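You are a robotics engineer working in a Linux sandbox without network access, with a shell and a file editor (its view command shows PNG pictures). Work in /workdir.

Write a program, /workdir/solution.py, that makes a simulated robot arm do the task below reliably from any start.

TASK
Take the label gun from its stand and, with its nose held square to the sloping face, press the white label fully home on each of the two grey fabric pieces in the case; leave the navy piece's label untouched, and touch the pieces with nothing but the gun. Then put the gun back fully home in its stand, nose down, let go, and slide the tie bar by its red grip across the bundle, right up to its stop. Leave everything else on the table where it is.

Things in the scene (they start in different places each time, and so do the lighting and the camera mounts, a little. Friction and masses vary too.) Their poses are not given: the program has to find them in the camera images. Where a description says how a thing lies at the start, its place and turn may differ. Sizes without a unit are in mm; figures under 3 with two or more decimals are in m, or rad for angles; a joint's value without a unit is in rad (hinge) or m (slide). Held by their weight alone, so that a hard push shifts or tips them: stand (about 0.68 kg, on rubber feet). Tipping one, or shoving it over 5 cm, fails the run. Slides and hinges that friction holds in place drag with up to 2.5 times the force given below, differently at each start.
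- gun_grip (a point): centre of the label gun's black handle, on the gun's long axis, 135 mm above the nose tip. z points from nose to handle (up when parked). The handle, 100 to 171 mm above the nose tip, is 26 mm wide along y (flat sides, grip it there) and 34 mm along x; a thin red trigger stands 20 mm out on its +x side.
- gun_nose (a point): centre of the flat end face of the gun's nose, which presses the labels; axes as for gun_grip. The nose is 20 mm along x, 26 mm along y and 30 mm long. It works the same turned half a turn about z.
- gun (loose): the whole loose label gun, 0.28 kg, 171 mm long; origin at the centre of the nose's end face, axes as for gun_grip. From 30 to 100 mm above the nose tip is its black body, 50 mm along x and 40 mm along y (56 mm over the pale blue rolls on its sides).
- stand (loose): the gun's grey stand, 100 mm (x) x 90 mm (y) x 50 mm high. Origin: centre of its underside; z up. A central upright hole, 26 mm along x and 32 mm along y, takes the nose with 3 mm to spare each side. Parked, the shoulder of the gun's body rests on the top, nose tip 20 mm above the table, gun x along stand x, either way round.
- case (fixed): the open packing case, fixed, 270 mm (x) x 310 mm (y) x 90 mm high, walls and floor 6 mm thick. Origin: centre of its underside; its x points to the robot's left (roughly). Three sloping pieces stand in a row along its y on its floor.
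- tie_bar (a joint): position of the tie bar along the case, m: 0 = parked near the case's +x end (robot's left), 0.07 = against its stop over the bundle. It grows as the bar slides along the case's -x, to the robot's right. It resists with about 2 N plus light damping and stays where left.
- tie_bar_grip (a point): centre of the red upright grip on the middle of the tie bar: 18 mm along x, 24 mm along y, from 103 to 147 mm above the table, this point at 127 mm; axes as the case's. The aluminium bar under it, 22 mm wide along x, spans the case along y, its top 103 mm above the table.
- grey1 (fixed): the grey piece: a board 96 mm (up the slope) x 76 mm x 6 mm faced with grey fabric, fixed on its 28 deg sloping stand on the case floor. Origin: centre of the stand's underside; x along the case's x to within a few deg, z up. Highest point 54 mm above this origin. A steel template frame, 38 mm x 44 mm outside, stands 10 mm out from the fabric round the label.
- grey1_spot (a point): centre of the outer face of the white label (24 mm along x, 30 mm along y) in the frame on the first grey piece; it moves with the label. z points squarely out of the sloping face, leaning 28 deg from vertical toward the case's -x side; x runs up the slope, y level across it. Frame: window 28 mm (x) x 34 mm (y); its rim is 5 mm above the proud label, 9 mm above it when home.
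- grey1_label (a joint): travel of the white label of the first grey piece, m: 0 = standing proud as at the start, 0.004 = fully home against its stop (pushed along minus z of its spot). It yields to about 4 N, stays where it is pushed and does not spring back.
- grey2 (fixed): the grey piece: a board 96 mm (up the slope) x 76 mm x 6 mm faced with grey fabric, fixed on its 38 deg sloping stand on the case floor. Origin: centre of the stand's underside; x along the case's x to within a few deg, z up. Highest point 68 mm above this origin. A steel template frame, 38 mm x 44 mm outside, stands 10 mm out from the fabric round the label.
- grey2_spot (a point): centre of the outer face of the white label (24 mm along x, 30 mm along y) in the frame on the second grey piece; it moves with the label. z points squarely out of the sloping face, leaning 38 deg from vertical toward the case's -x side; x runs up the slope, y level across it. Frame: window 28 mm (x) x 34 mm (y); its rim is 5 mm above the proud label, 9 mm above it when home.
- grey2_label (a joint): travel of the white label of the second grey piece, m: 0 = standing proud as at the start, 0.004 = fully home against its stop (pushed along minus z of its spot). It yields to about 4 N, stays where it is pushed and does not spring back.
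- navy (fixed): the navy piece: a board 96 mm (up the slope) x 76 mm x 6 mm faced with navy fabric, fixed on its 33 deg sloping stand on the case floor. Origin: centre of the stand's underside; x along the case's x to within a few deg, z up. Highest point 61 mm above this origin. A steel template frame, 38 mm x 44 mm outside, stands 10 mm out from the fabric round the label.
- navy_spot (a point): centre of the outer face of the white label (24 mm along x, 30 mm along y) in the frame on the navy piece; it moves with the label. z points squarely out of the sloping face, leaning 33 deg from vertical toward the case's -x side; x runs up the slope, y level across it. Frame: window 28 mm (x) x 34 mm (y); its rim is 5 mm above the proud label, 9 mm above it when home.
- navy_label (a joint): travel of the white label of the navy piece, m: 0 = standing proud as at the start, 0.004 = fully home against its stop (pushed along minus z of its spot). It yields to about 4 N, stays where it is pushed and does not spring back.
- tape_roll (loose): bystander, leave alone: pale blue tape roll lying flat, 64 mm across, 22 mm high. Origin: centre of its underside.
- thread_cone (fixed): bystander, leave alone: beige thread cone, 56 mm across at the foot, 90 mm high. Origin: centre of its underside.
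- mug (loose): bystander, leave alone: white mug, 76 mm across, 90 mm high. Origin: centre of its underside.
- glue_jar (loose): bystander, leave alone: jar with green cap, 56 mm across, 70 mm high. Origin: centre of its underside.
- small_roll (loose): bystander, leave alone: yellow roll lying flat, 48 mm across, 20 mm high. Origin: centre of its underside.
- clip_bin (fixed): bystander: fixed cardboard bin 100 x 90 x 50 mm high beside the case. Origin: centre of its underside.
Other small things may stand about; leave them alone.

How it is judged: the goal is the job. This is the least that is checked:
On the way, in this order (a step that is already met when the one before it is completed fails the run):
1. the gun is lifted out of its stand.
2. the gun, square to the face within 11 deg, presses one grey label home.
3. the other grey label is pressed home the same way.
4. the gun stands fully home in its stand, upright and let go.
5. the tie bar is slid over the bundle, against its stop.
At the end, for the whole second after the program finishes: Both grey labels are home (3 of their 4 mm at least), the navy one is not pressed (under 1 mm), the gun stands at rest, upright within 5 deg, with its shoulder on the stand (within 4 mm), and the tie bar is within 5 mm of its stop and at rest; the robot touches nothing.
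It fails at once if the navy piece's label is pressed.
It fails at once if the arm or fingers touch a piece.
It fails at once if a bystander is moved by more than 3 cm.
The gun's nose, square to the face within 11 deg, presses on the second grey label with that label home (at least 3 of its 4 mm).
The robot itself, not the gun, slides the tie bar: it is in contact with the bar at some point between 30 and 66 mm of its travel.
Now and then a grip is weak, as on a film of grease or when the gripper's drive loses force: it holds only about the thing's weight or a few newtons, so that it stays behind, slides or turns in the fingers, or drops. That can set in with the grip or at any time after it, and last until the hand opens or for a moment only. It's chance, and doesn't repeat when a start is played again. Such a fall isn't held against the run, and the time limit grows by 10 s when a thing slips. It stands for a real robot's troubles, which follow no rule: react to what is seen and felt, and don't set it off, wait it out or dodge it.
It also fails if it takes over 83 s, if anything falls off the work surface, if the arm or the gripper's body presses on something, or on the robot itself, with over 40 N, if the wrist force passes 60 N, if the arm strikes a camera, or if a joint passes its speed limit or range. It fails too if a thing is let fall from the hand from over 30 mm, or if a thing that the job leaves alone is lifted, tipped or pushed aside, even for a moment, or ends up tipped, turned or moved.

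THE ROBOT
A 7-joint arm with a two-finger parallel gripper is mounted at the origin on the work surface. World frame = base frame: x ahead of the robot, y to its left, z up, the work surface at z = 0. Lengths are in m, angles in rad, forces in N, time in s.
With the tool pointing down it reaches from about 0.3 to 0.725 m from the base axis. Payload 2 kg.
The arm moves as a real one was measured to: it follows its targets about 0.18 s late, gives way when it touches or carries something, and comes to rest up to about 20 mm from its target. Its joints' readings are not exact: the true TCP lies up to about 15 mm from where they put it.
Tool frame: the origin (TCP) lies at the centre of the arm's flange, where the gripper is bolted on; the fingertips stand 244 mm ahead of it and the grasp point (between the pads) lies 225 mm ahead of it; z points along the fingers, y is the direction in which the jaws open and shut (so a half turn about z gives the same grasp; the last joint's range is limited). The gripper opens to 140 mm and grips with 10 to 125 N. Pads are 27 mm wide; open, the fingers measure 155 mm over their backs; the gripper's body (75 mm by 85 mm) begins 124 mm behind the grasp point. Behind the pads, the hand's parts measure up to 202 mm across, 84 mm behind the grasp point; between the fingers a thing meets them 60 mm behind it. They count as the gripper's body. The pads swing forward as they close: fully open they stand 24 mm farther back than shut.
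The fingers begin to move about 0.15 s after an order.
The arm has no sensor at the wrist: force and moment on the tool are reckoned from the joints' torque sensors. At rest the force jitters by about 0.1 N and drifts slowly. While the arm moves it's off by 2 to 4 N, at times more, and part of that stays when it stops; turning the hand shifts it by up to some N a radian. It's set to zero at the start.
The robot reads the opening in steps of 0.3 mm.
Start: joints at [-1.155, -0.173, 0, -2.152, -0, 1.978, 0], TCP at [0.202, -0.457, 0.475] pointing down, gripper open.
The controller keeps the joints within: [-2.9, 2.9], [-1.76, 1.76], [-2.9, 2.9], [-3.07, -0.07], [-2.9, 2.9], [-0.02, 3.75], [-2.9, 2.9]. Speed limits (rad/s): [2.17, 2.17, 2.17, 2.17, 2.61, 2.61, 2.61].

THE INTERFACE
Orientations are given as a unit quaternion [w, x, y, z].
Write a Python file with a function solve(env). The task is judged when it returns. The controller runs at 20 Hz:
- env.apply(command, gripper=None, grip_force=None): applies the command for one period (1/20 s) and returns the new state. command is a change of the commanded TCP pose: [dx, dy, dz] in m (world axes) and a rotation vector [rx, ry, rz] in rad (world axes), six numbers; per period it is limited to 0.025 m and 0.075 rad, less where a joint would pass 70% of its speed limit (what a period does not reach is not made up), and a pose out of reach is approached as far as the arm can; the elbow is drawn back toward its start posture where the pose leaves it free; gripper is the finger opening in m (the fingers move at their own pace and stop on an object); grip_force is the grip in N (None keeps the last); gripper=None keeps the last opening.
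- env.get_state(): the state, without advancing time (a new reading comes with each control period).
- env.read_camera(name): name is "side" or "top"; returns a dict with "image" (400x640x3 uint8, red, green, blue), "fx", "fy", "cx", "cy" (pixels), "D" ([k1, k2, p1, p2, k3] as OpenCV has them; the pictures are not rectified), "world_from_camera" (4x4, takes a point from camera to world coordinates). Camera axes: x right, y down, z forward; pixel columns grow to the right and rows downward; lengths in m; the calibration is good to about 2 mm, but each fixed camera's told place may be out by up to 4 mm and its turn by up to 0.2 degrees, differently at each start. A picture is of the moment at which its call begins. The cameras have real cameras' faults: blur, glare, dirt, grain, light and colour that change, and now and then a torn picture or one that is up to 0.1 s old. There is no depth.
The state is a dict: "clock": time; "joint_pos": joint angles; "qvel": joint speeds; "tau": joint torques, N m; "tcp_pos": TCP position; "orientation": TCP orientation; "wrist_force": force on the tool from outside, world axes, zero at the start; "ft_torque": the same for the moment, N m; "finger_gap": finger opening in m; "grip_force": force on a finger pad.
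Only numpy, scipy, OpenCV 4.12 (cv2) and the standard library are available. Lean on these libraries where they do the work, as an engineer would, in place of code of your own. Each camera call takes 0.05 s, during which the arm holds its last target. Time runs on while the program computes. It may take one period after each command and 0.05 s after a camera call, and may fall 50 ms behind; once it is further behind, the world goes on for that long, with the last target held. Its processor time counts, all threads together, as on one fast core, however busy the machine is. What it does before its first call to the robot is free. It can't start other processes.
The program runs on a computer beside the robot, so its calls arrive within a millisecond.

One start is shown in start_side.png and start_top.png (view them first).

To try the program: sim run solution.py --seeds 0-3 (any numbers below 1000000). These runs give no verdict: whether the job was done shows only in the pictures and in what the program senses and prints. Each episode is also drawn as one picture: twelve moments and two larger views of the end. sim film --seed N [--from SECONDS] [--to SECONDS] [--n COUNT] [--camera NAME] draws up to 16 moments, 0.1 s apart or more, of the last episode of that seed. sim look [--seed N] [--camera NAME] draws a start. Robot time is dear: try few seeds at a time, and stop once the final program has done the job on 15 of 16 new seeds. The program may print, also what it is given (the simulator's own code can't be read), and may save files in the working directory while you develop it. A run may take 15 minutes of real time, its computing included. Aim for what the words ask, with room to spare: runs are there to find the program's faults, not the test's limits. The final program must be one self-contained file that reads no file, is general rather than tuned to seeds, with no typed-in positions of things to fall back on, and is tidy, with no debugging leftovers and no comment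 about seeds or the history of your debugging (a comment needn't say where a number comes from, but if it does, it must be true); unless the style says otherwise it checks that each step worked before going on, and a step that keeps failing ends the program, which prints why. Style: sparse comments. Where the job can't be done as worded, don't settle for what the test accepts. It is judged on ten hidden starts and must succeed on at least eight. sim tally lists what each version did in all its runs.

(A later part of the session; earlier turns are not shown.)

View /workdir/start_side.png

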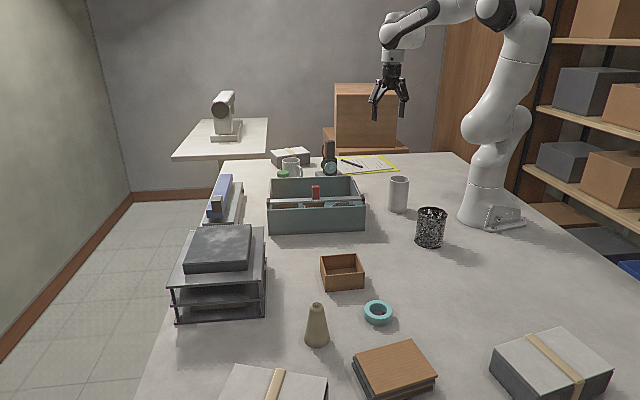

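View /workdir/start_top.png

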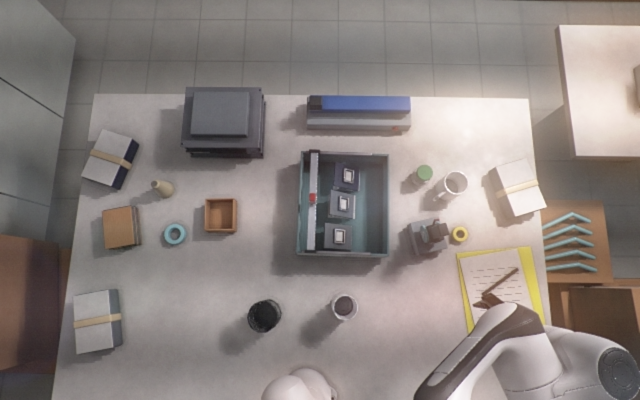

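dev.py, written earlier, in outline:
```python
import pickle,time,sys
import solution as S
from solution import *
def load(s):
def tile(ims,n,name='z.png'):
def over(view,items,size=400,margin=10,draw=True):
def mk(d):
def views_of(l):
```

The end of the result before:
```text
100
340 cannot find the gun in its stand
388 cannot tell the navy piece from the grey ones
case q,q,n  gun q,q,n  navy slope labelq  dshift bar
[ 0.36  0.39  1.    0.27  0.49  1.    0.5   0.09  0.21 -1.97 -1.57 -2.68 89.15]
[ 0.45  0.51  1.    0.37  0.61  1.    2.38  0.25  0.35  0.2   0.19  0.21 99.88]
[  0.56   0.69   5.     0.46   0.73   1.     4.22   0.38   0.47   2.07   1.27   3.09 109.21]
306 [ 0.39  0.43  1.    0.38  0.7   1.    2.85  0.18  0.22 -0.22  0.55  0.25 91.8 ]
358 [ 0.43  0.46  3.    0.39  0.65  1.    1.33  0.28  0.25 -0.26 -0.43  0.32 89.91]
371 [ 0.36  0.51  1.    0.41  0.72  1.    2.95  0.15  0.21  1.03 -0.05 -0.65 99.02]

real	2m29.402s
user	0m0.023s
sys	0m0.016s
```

```bash
cd /workdir && export OMP_NUM_THREADS=1 OPENBLAS_NUM_THREADS=1; python3 - <<'E'
from dev import *
ims=[]
for s in (340,388):
    ims+=[cv2.resize((v.image[...,::-1]*255).astype(np.uint8),(960,600)) for v in load(s)]
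tile(ims,2)
f=S.fit
def g(*a,**k):
    r=f(*a,**k);print(r);return r
S.fit=g
try: survey(*load(340))
except Failure as e: print(e)
E
```

View /workdir/z.png

View /workdir/z0.png

View /workdir/z1.png

```text
(array([ 0.5398,  0.0224,  1.6263,  0.0999, -0.0065,  0.0058,  0.0017]), array([0.409 , 0.4058], dtype=float32))
(array([ 0.2894, -0.4952,  0.6089,  0.003 , -0.0003,  0.0015]), array([0.0229, 0.0719], dtype=float32))
(array([ 0.2755, -0.4633,  1.5132, -0.0007, -0.0002,  0.004 ]), array([0.0062, 0.0464], dtype=float32))
(array([ 0.2917, -0.4951, -2.5609,  0.001 , -0.0002,  0.0006]), array([0.0469, 0.0392], dtype=float32))
(array([ 0.2796, -0.4994,  0.4743, -0.0034, -0.0001,  0.0036]), array([0.0608, 0.076 ], dtype=float32))
(array([ 0.2913, -0.4881,  2.6305,  0.0011,  0.0001,  0.0004]), array([0.0545, 0.0378], dtype=float32))
(array([ 0.4742, -0.3054,  0.2842,  0.0004, -0.0001,  0.0027]), array([0.0192, 0.0865], dtype=float32))
(array([ 0.2866, -0.4931,  0.7755,  0.001 , -0.    ,  0.0007]), array([0.0093, 0.0538], dtype=float32))
(array([ 0.2757, -0.4628,  1.5183, -0.0007, -0.0001,  0.0038]), array([0.0062, 0.0455], dtype=float32))
(array([ 0.2859, -0.5045, -3.0173, -0.0005,  0.0006, -0.0037]), array([0.0804, 0.0327], dtype=float32))
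(array([ 0.5005, -0.2462, -2.7592,  0.0032, -0.    ,  0.0006]), array([0.0385, 0.0739], dtype=float32))
(array([ 0.2844, -0.5066,  1.9573, -0.0014, -0.0006,  0.0015]), array([0.0299, 0.0315], dtype=float32))
(array([ 0.5195, -0.2309, -1.5582,  0.0007, -0.0001,  0.002 ]), array([0.0908, 0.045 ], dtype=float32))
(array([ 0.4888, -0.3148,  1.0755, -0.0019,  0.0004, -0.0036]), array([0.0369, 0.0503], dtype=float32))
(array([ 0.2878, -0.4885, -2.316 , -0.0018,  0.0002, -0.0008]), array([0.0419, 0.0401], dtype=float32))
(array([ 0.4745, -0.4311,  0.925 , -0.0009,  0.0002, -0.0019]), array([0.0602, 0.0929], dtype=float32))
(array([ 0.2881, -0.4895, -0.4076,  0.0014,  0.0004, -0.0032]), array([0.0707, 0.027 ], dtype=float32))
(array([ 0.2835, -0.4982,  1.0329, -0.0012,  0.0004, -0.0011]), array([0.0791, 0.0799], dtype=float32))
(array([ 0.2736, -0.4696, -1.5498,  0.0028, -0.0003, -0.0005]), array([0.0574, 0.0163], dtype=float32))
(array([ 0.2796, -0.4956,  0.2913,  0.0018,  0.    , -0.0017]), array([0.0682, 0.0054], dtype=float32))
(array([ 0.2633, -0.4662,  1.6389, -0.001 , -0.0005,  0.005 ]), array([0.0555, 0.0767], dtype=float32))
cannot find the gun in its stand
```

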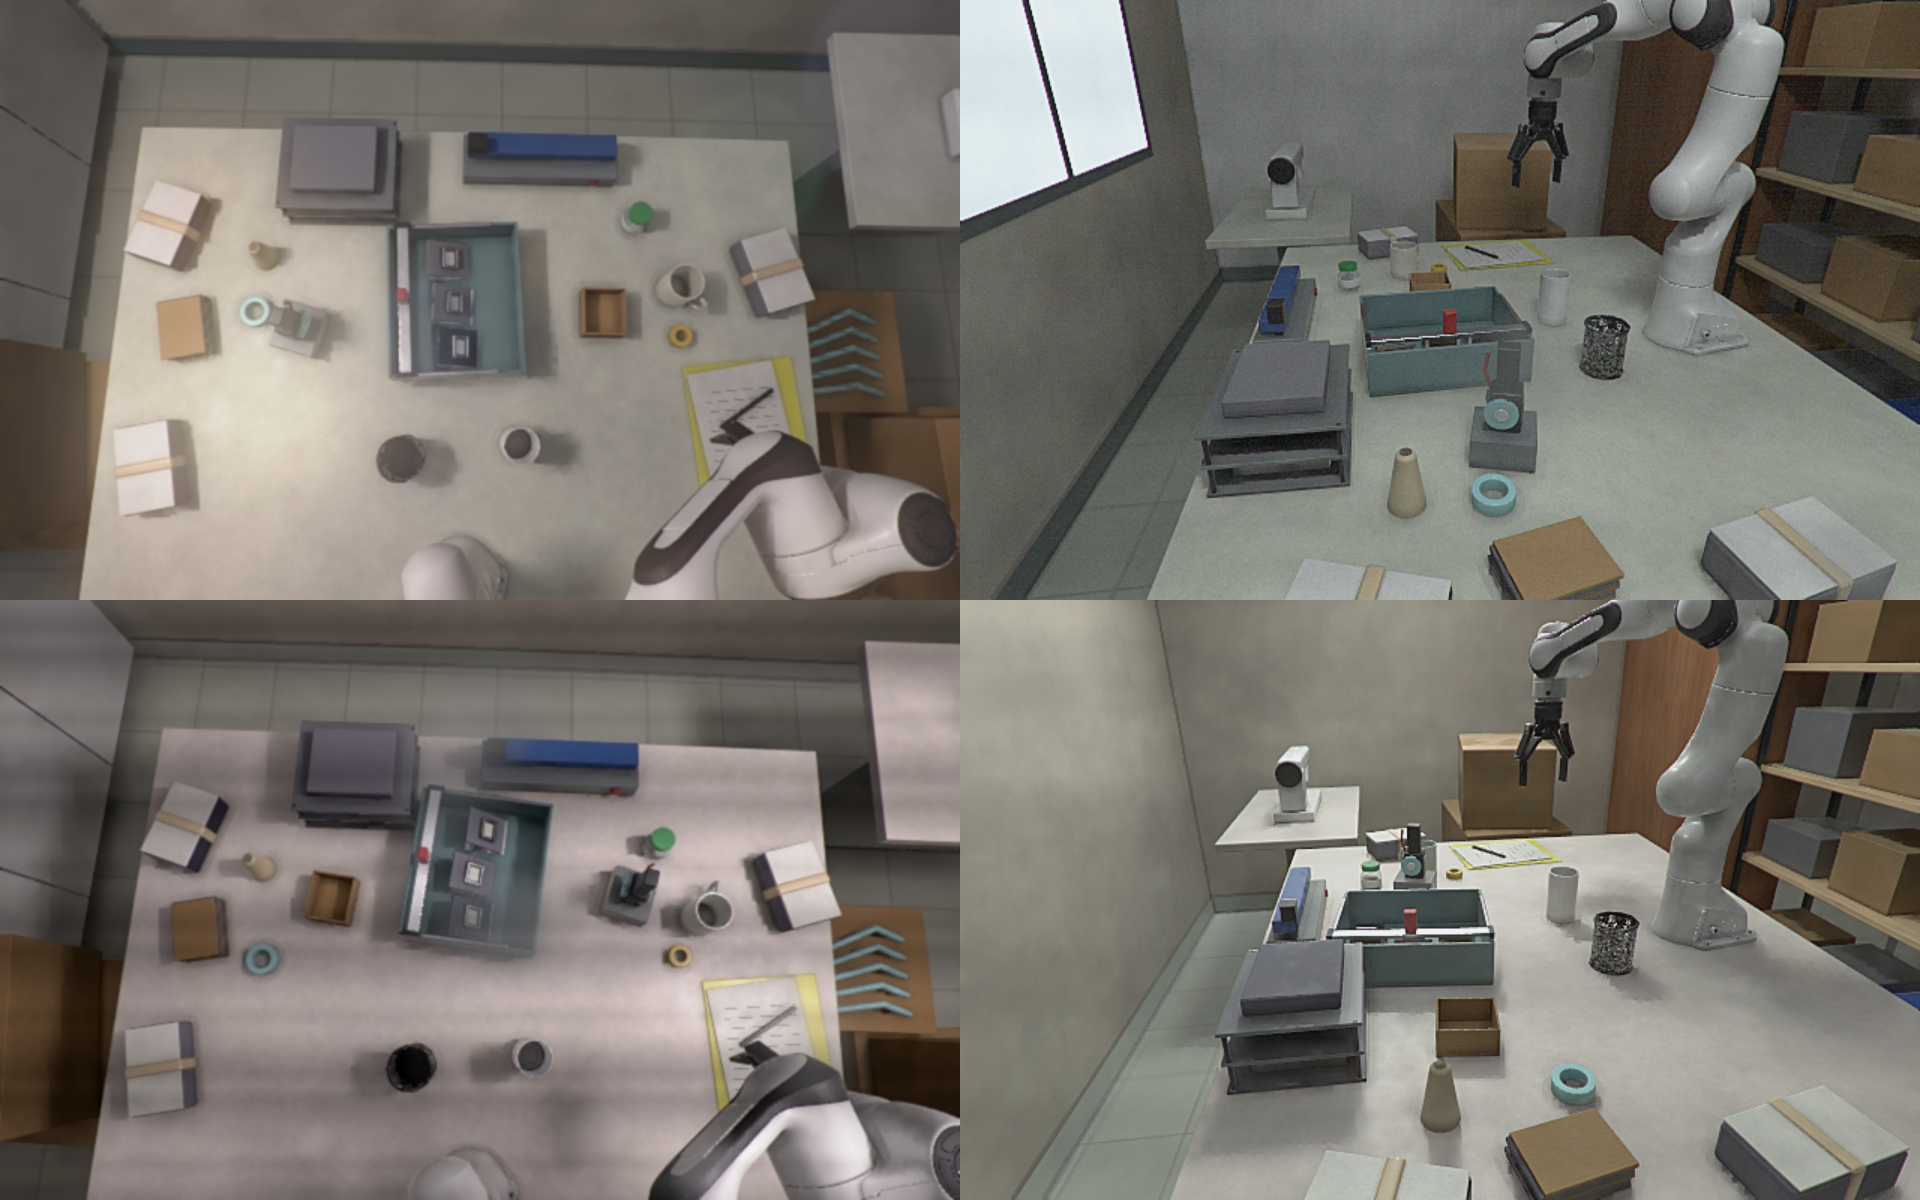

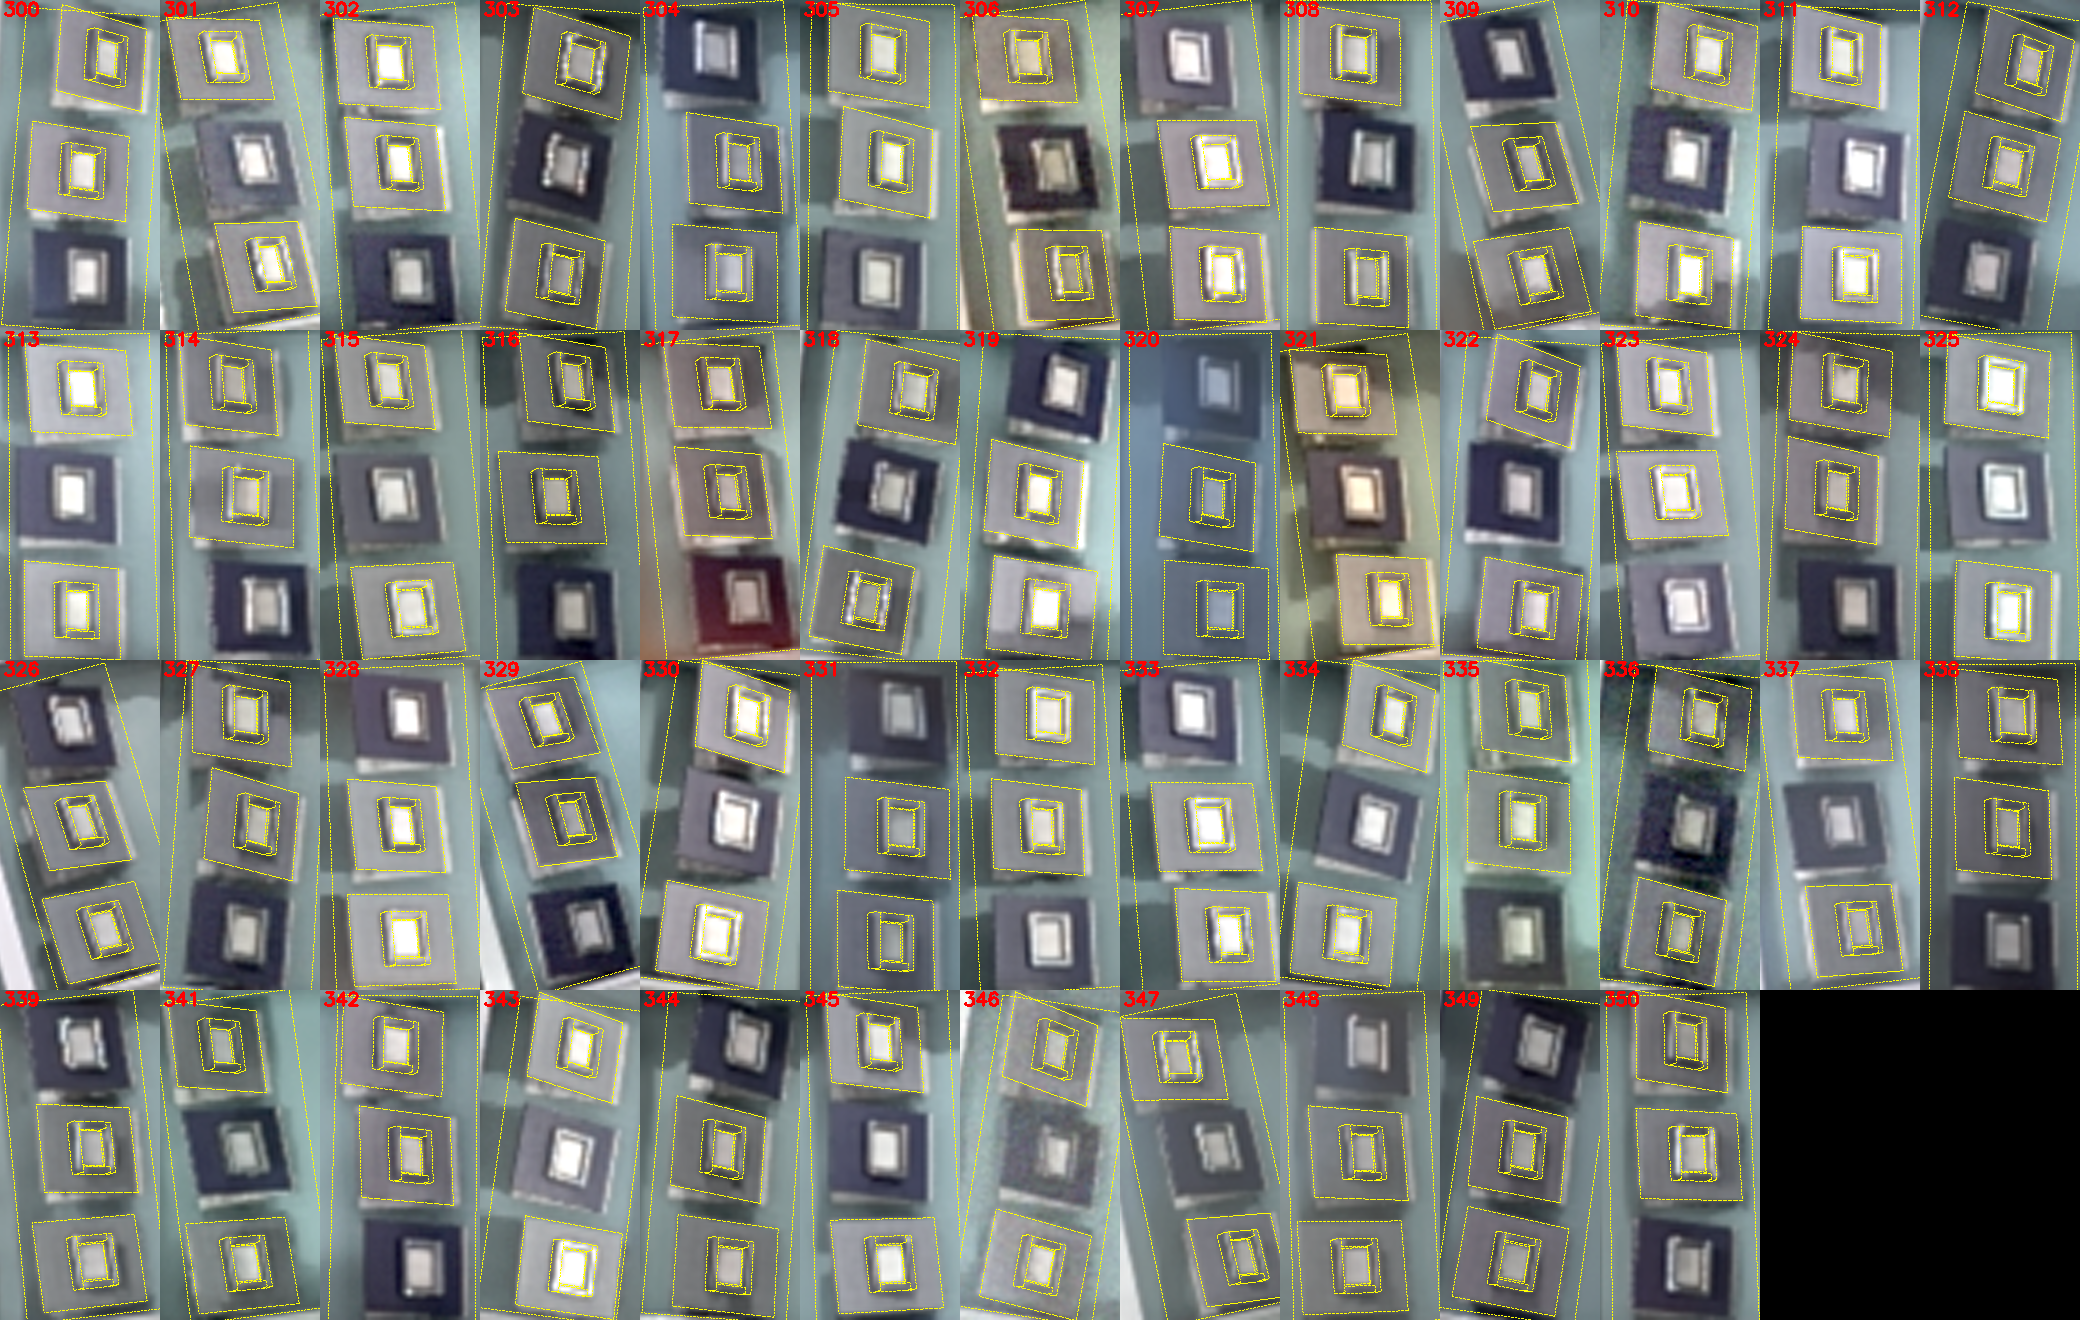

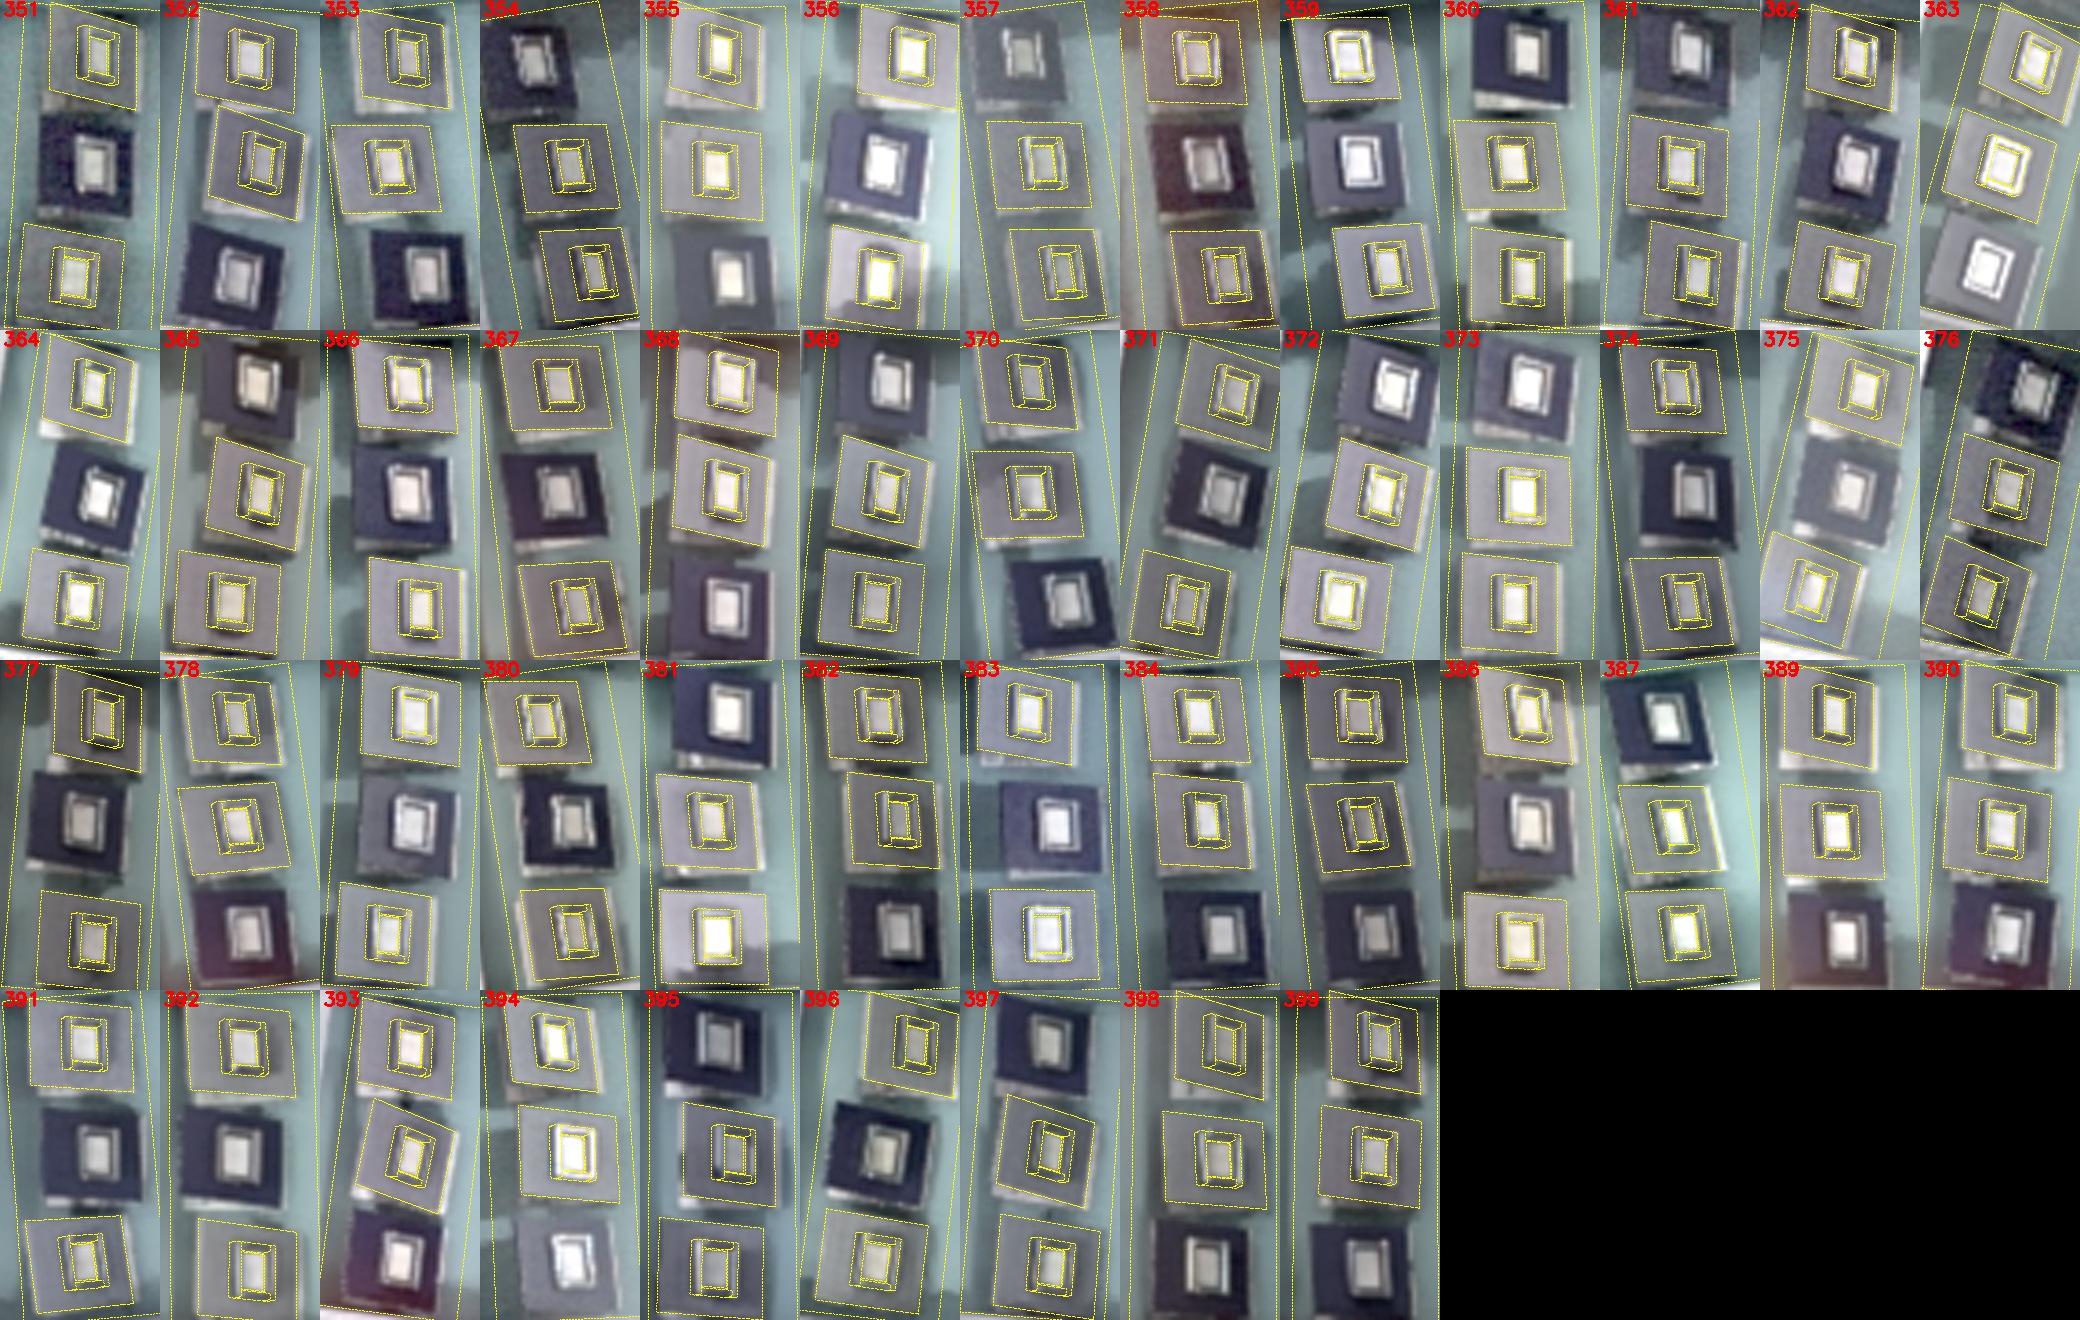

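```bash
cd /workdir && export OMP_NUM_THREADS=1 OPENBLAS_NUM_THREADS=1; cat > t24.py <<'E'
from dev import *
from multiprocessing import Pool
R=pickle.load(open('all3.pkl','rb'));R.update({o[0]:(o[3],o[4]) for o in pickle.load(open('o.pkl','rb'))});R[388]=(survey(*load(388)),None)
pickle.dump(R,open('all4.pkl','wb'))
def one(s):
    top,_=load(s);case=R[s][0][0];rgb=top.balanced();out=[]
    for spot in spot_labels(top,case):
        h=label_pose(0,0,0,33)[2,3];st=top.eye+(spot-top.eye)*(h-top.eye[2])/(spot[2]-top.eye[2])
        x,q=fit([top],lambda x,_:[(PIECE,label_pose(*x,33)),(WALLS,case)],(st[0],st[1],yaw_of(case)),(0.004,0.004,0.04),((0.6,3),(0.25,3)));T=label_pose(*x,33)
        col=lambda xs,ys=np.linspace(-28,18,12):np.median(top.sample(rgb,grid(T@above(-.005),np.array(xs)*MM,np.array(ys)*MM)).reshape(-1,3),0)
        navy=None if R[s][1] is None else min(norm((T-l)[:2,3]) for l in R[s][1])>.03
        out.append((col((-42,-38,-34,-30,30,34,38,42)),col((-42,-38,-34,-30)),col((-64,-68,-72)),col((-6,-3,0,3),(-6,0,6)),navy,T[0,3]))
    return s,out
with Pool(4) as p: O=dict(p.map(one,list(R)))
pickle.dump(O,open('nv.pkl','wb'));print(*O[388],sep='\n')
top,side=load(340);vs=top,side;maps=[colour_maps(v) for v in vs]
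xy=grid(np.eye(4),np.arange(.42,.56,.006),np.arange(.24,.4,.006)).reshape(-1,3)
poses=np.array([planar(x,y,a,.02) for x,y,_ in xy for a in np.radians(np.arange(0,360,10))])
a,b=[gun_marks(v,poses,m) for v,m in zip(vs,maps)]
for sc in (a,b,a+b): i=sc.argmax();print(poses[i][:2,3],yaw_of(poses[i]),a[i],b[i])
ims=[cv2.resize((np.dstack([m[1],m[0],m[2]])*255).astype(np.uint8),(960,600)) for m in maps]
ims+=[over(load(388)[0],[(CASE,R[388][0][0])],600,0,False)]
tile(ims,2)
E
python3 t24.py
```

View /workdir/z.png

```text
(array([0.5641, 0.5837, 0.6532], dtype=float32), array([0.5708, 0.5887, 0.657 ], dtype=float32), array([0.5018, 0.6329, 0.6659], dtype=float32), array([1.0237, 1.0673, 1.0709], dtype=float32), None, np.float64(0.7144289885769223))
(array([0.6241, 0.6426, 0.7272], dtype=float32), array([0.6044, 0.6306, 0.7107], dtype=float32), array([0.5854, 0.7163, 0.752 ], dtype=float32), array([1.1631, 1.2094, 1.2184], dtype=float32), None, np.float64(0.6182206895985024))
(array([0.4606, 0.5021, 0.5532], dtype=float32), array([0.4584, 0.5022, 0.5479], dtype=float32), array([0.5269, 0.6003, 0.6329], dtype=float32), array([0.7566, 0.7937, 0.8119], dtype=float32), None, np.float64(0.5274925370068391))
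[0.48  0.342] -0.17453292519943298 1.013727 1.2459292
[0.552 0.24 ] -1.5707963267948968 0.024359286 2.262112
[0.486 0.342] -0.3490658503988658 0.878796 2.1267653
```

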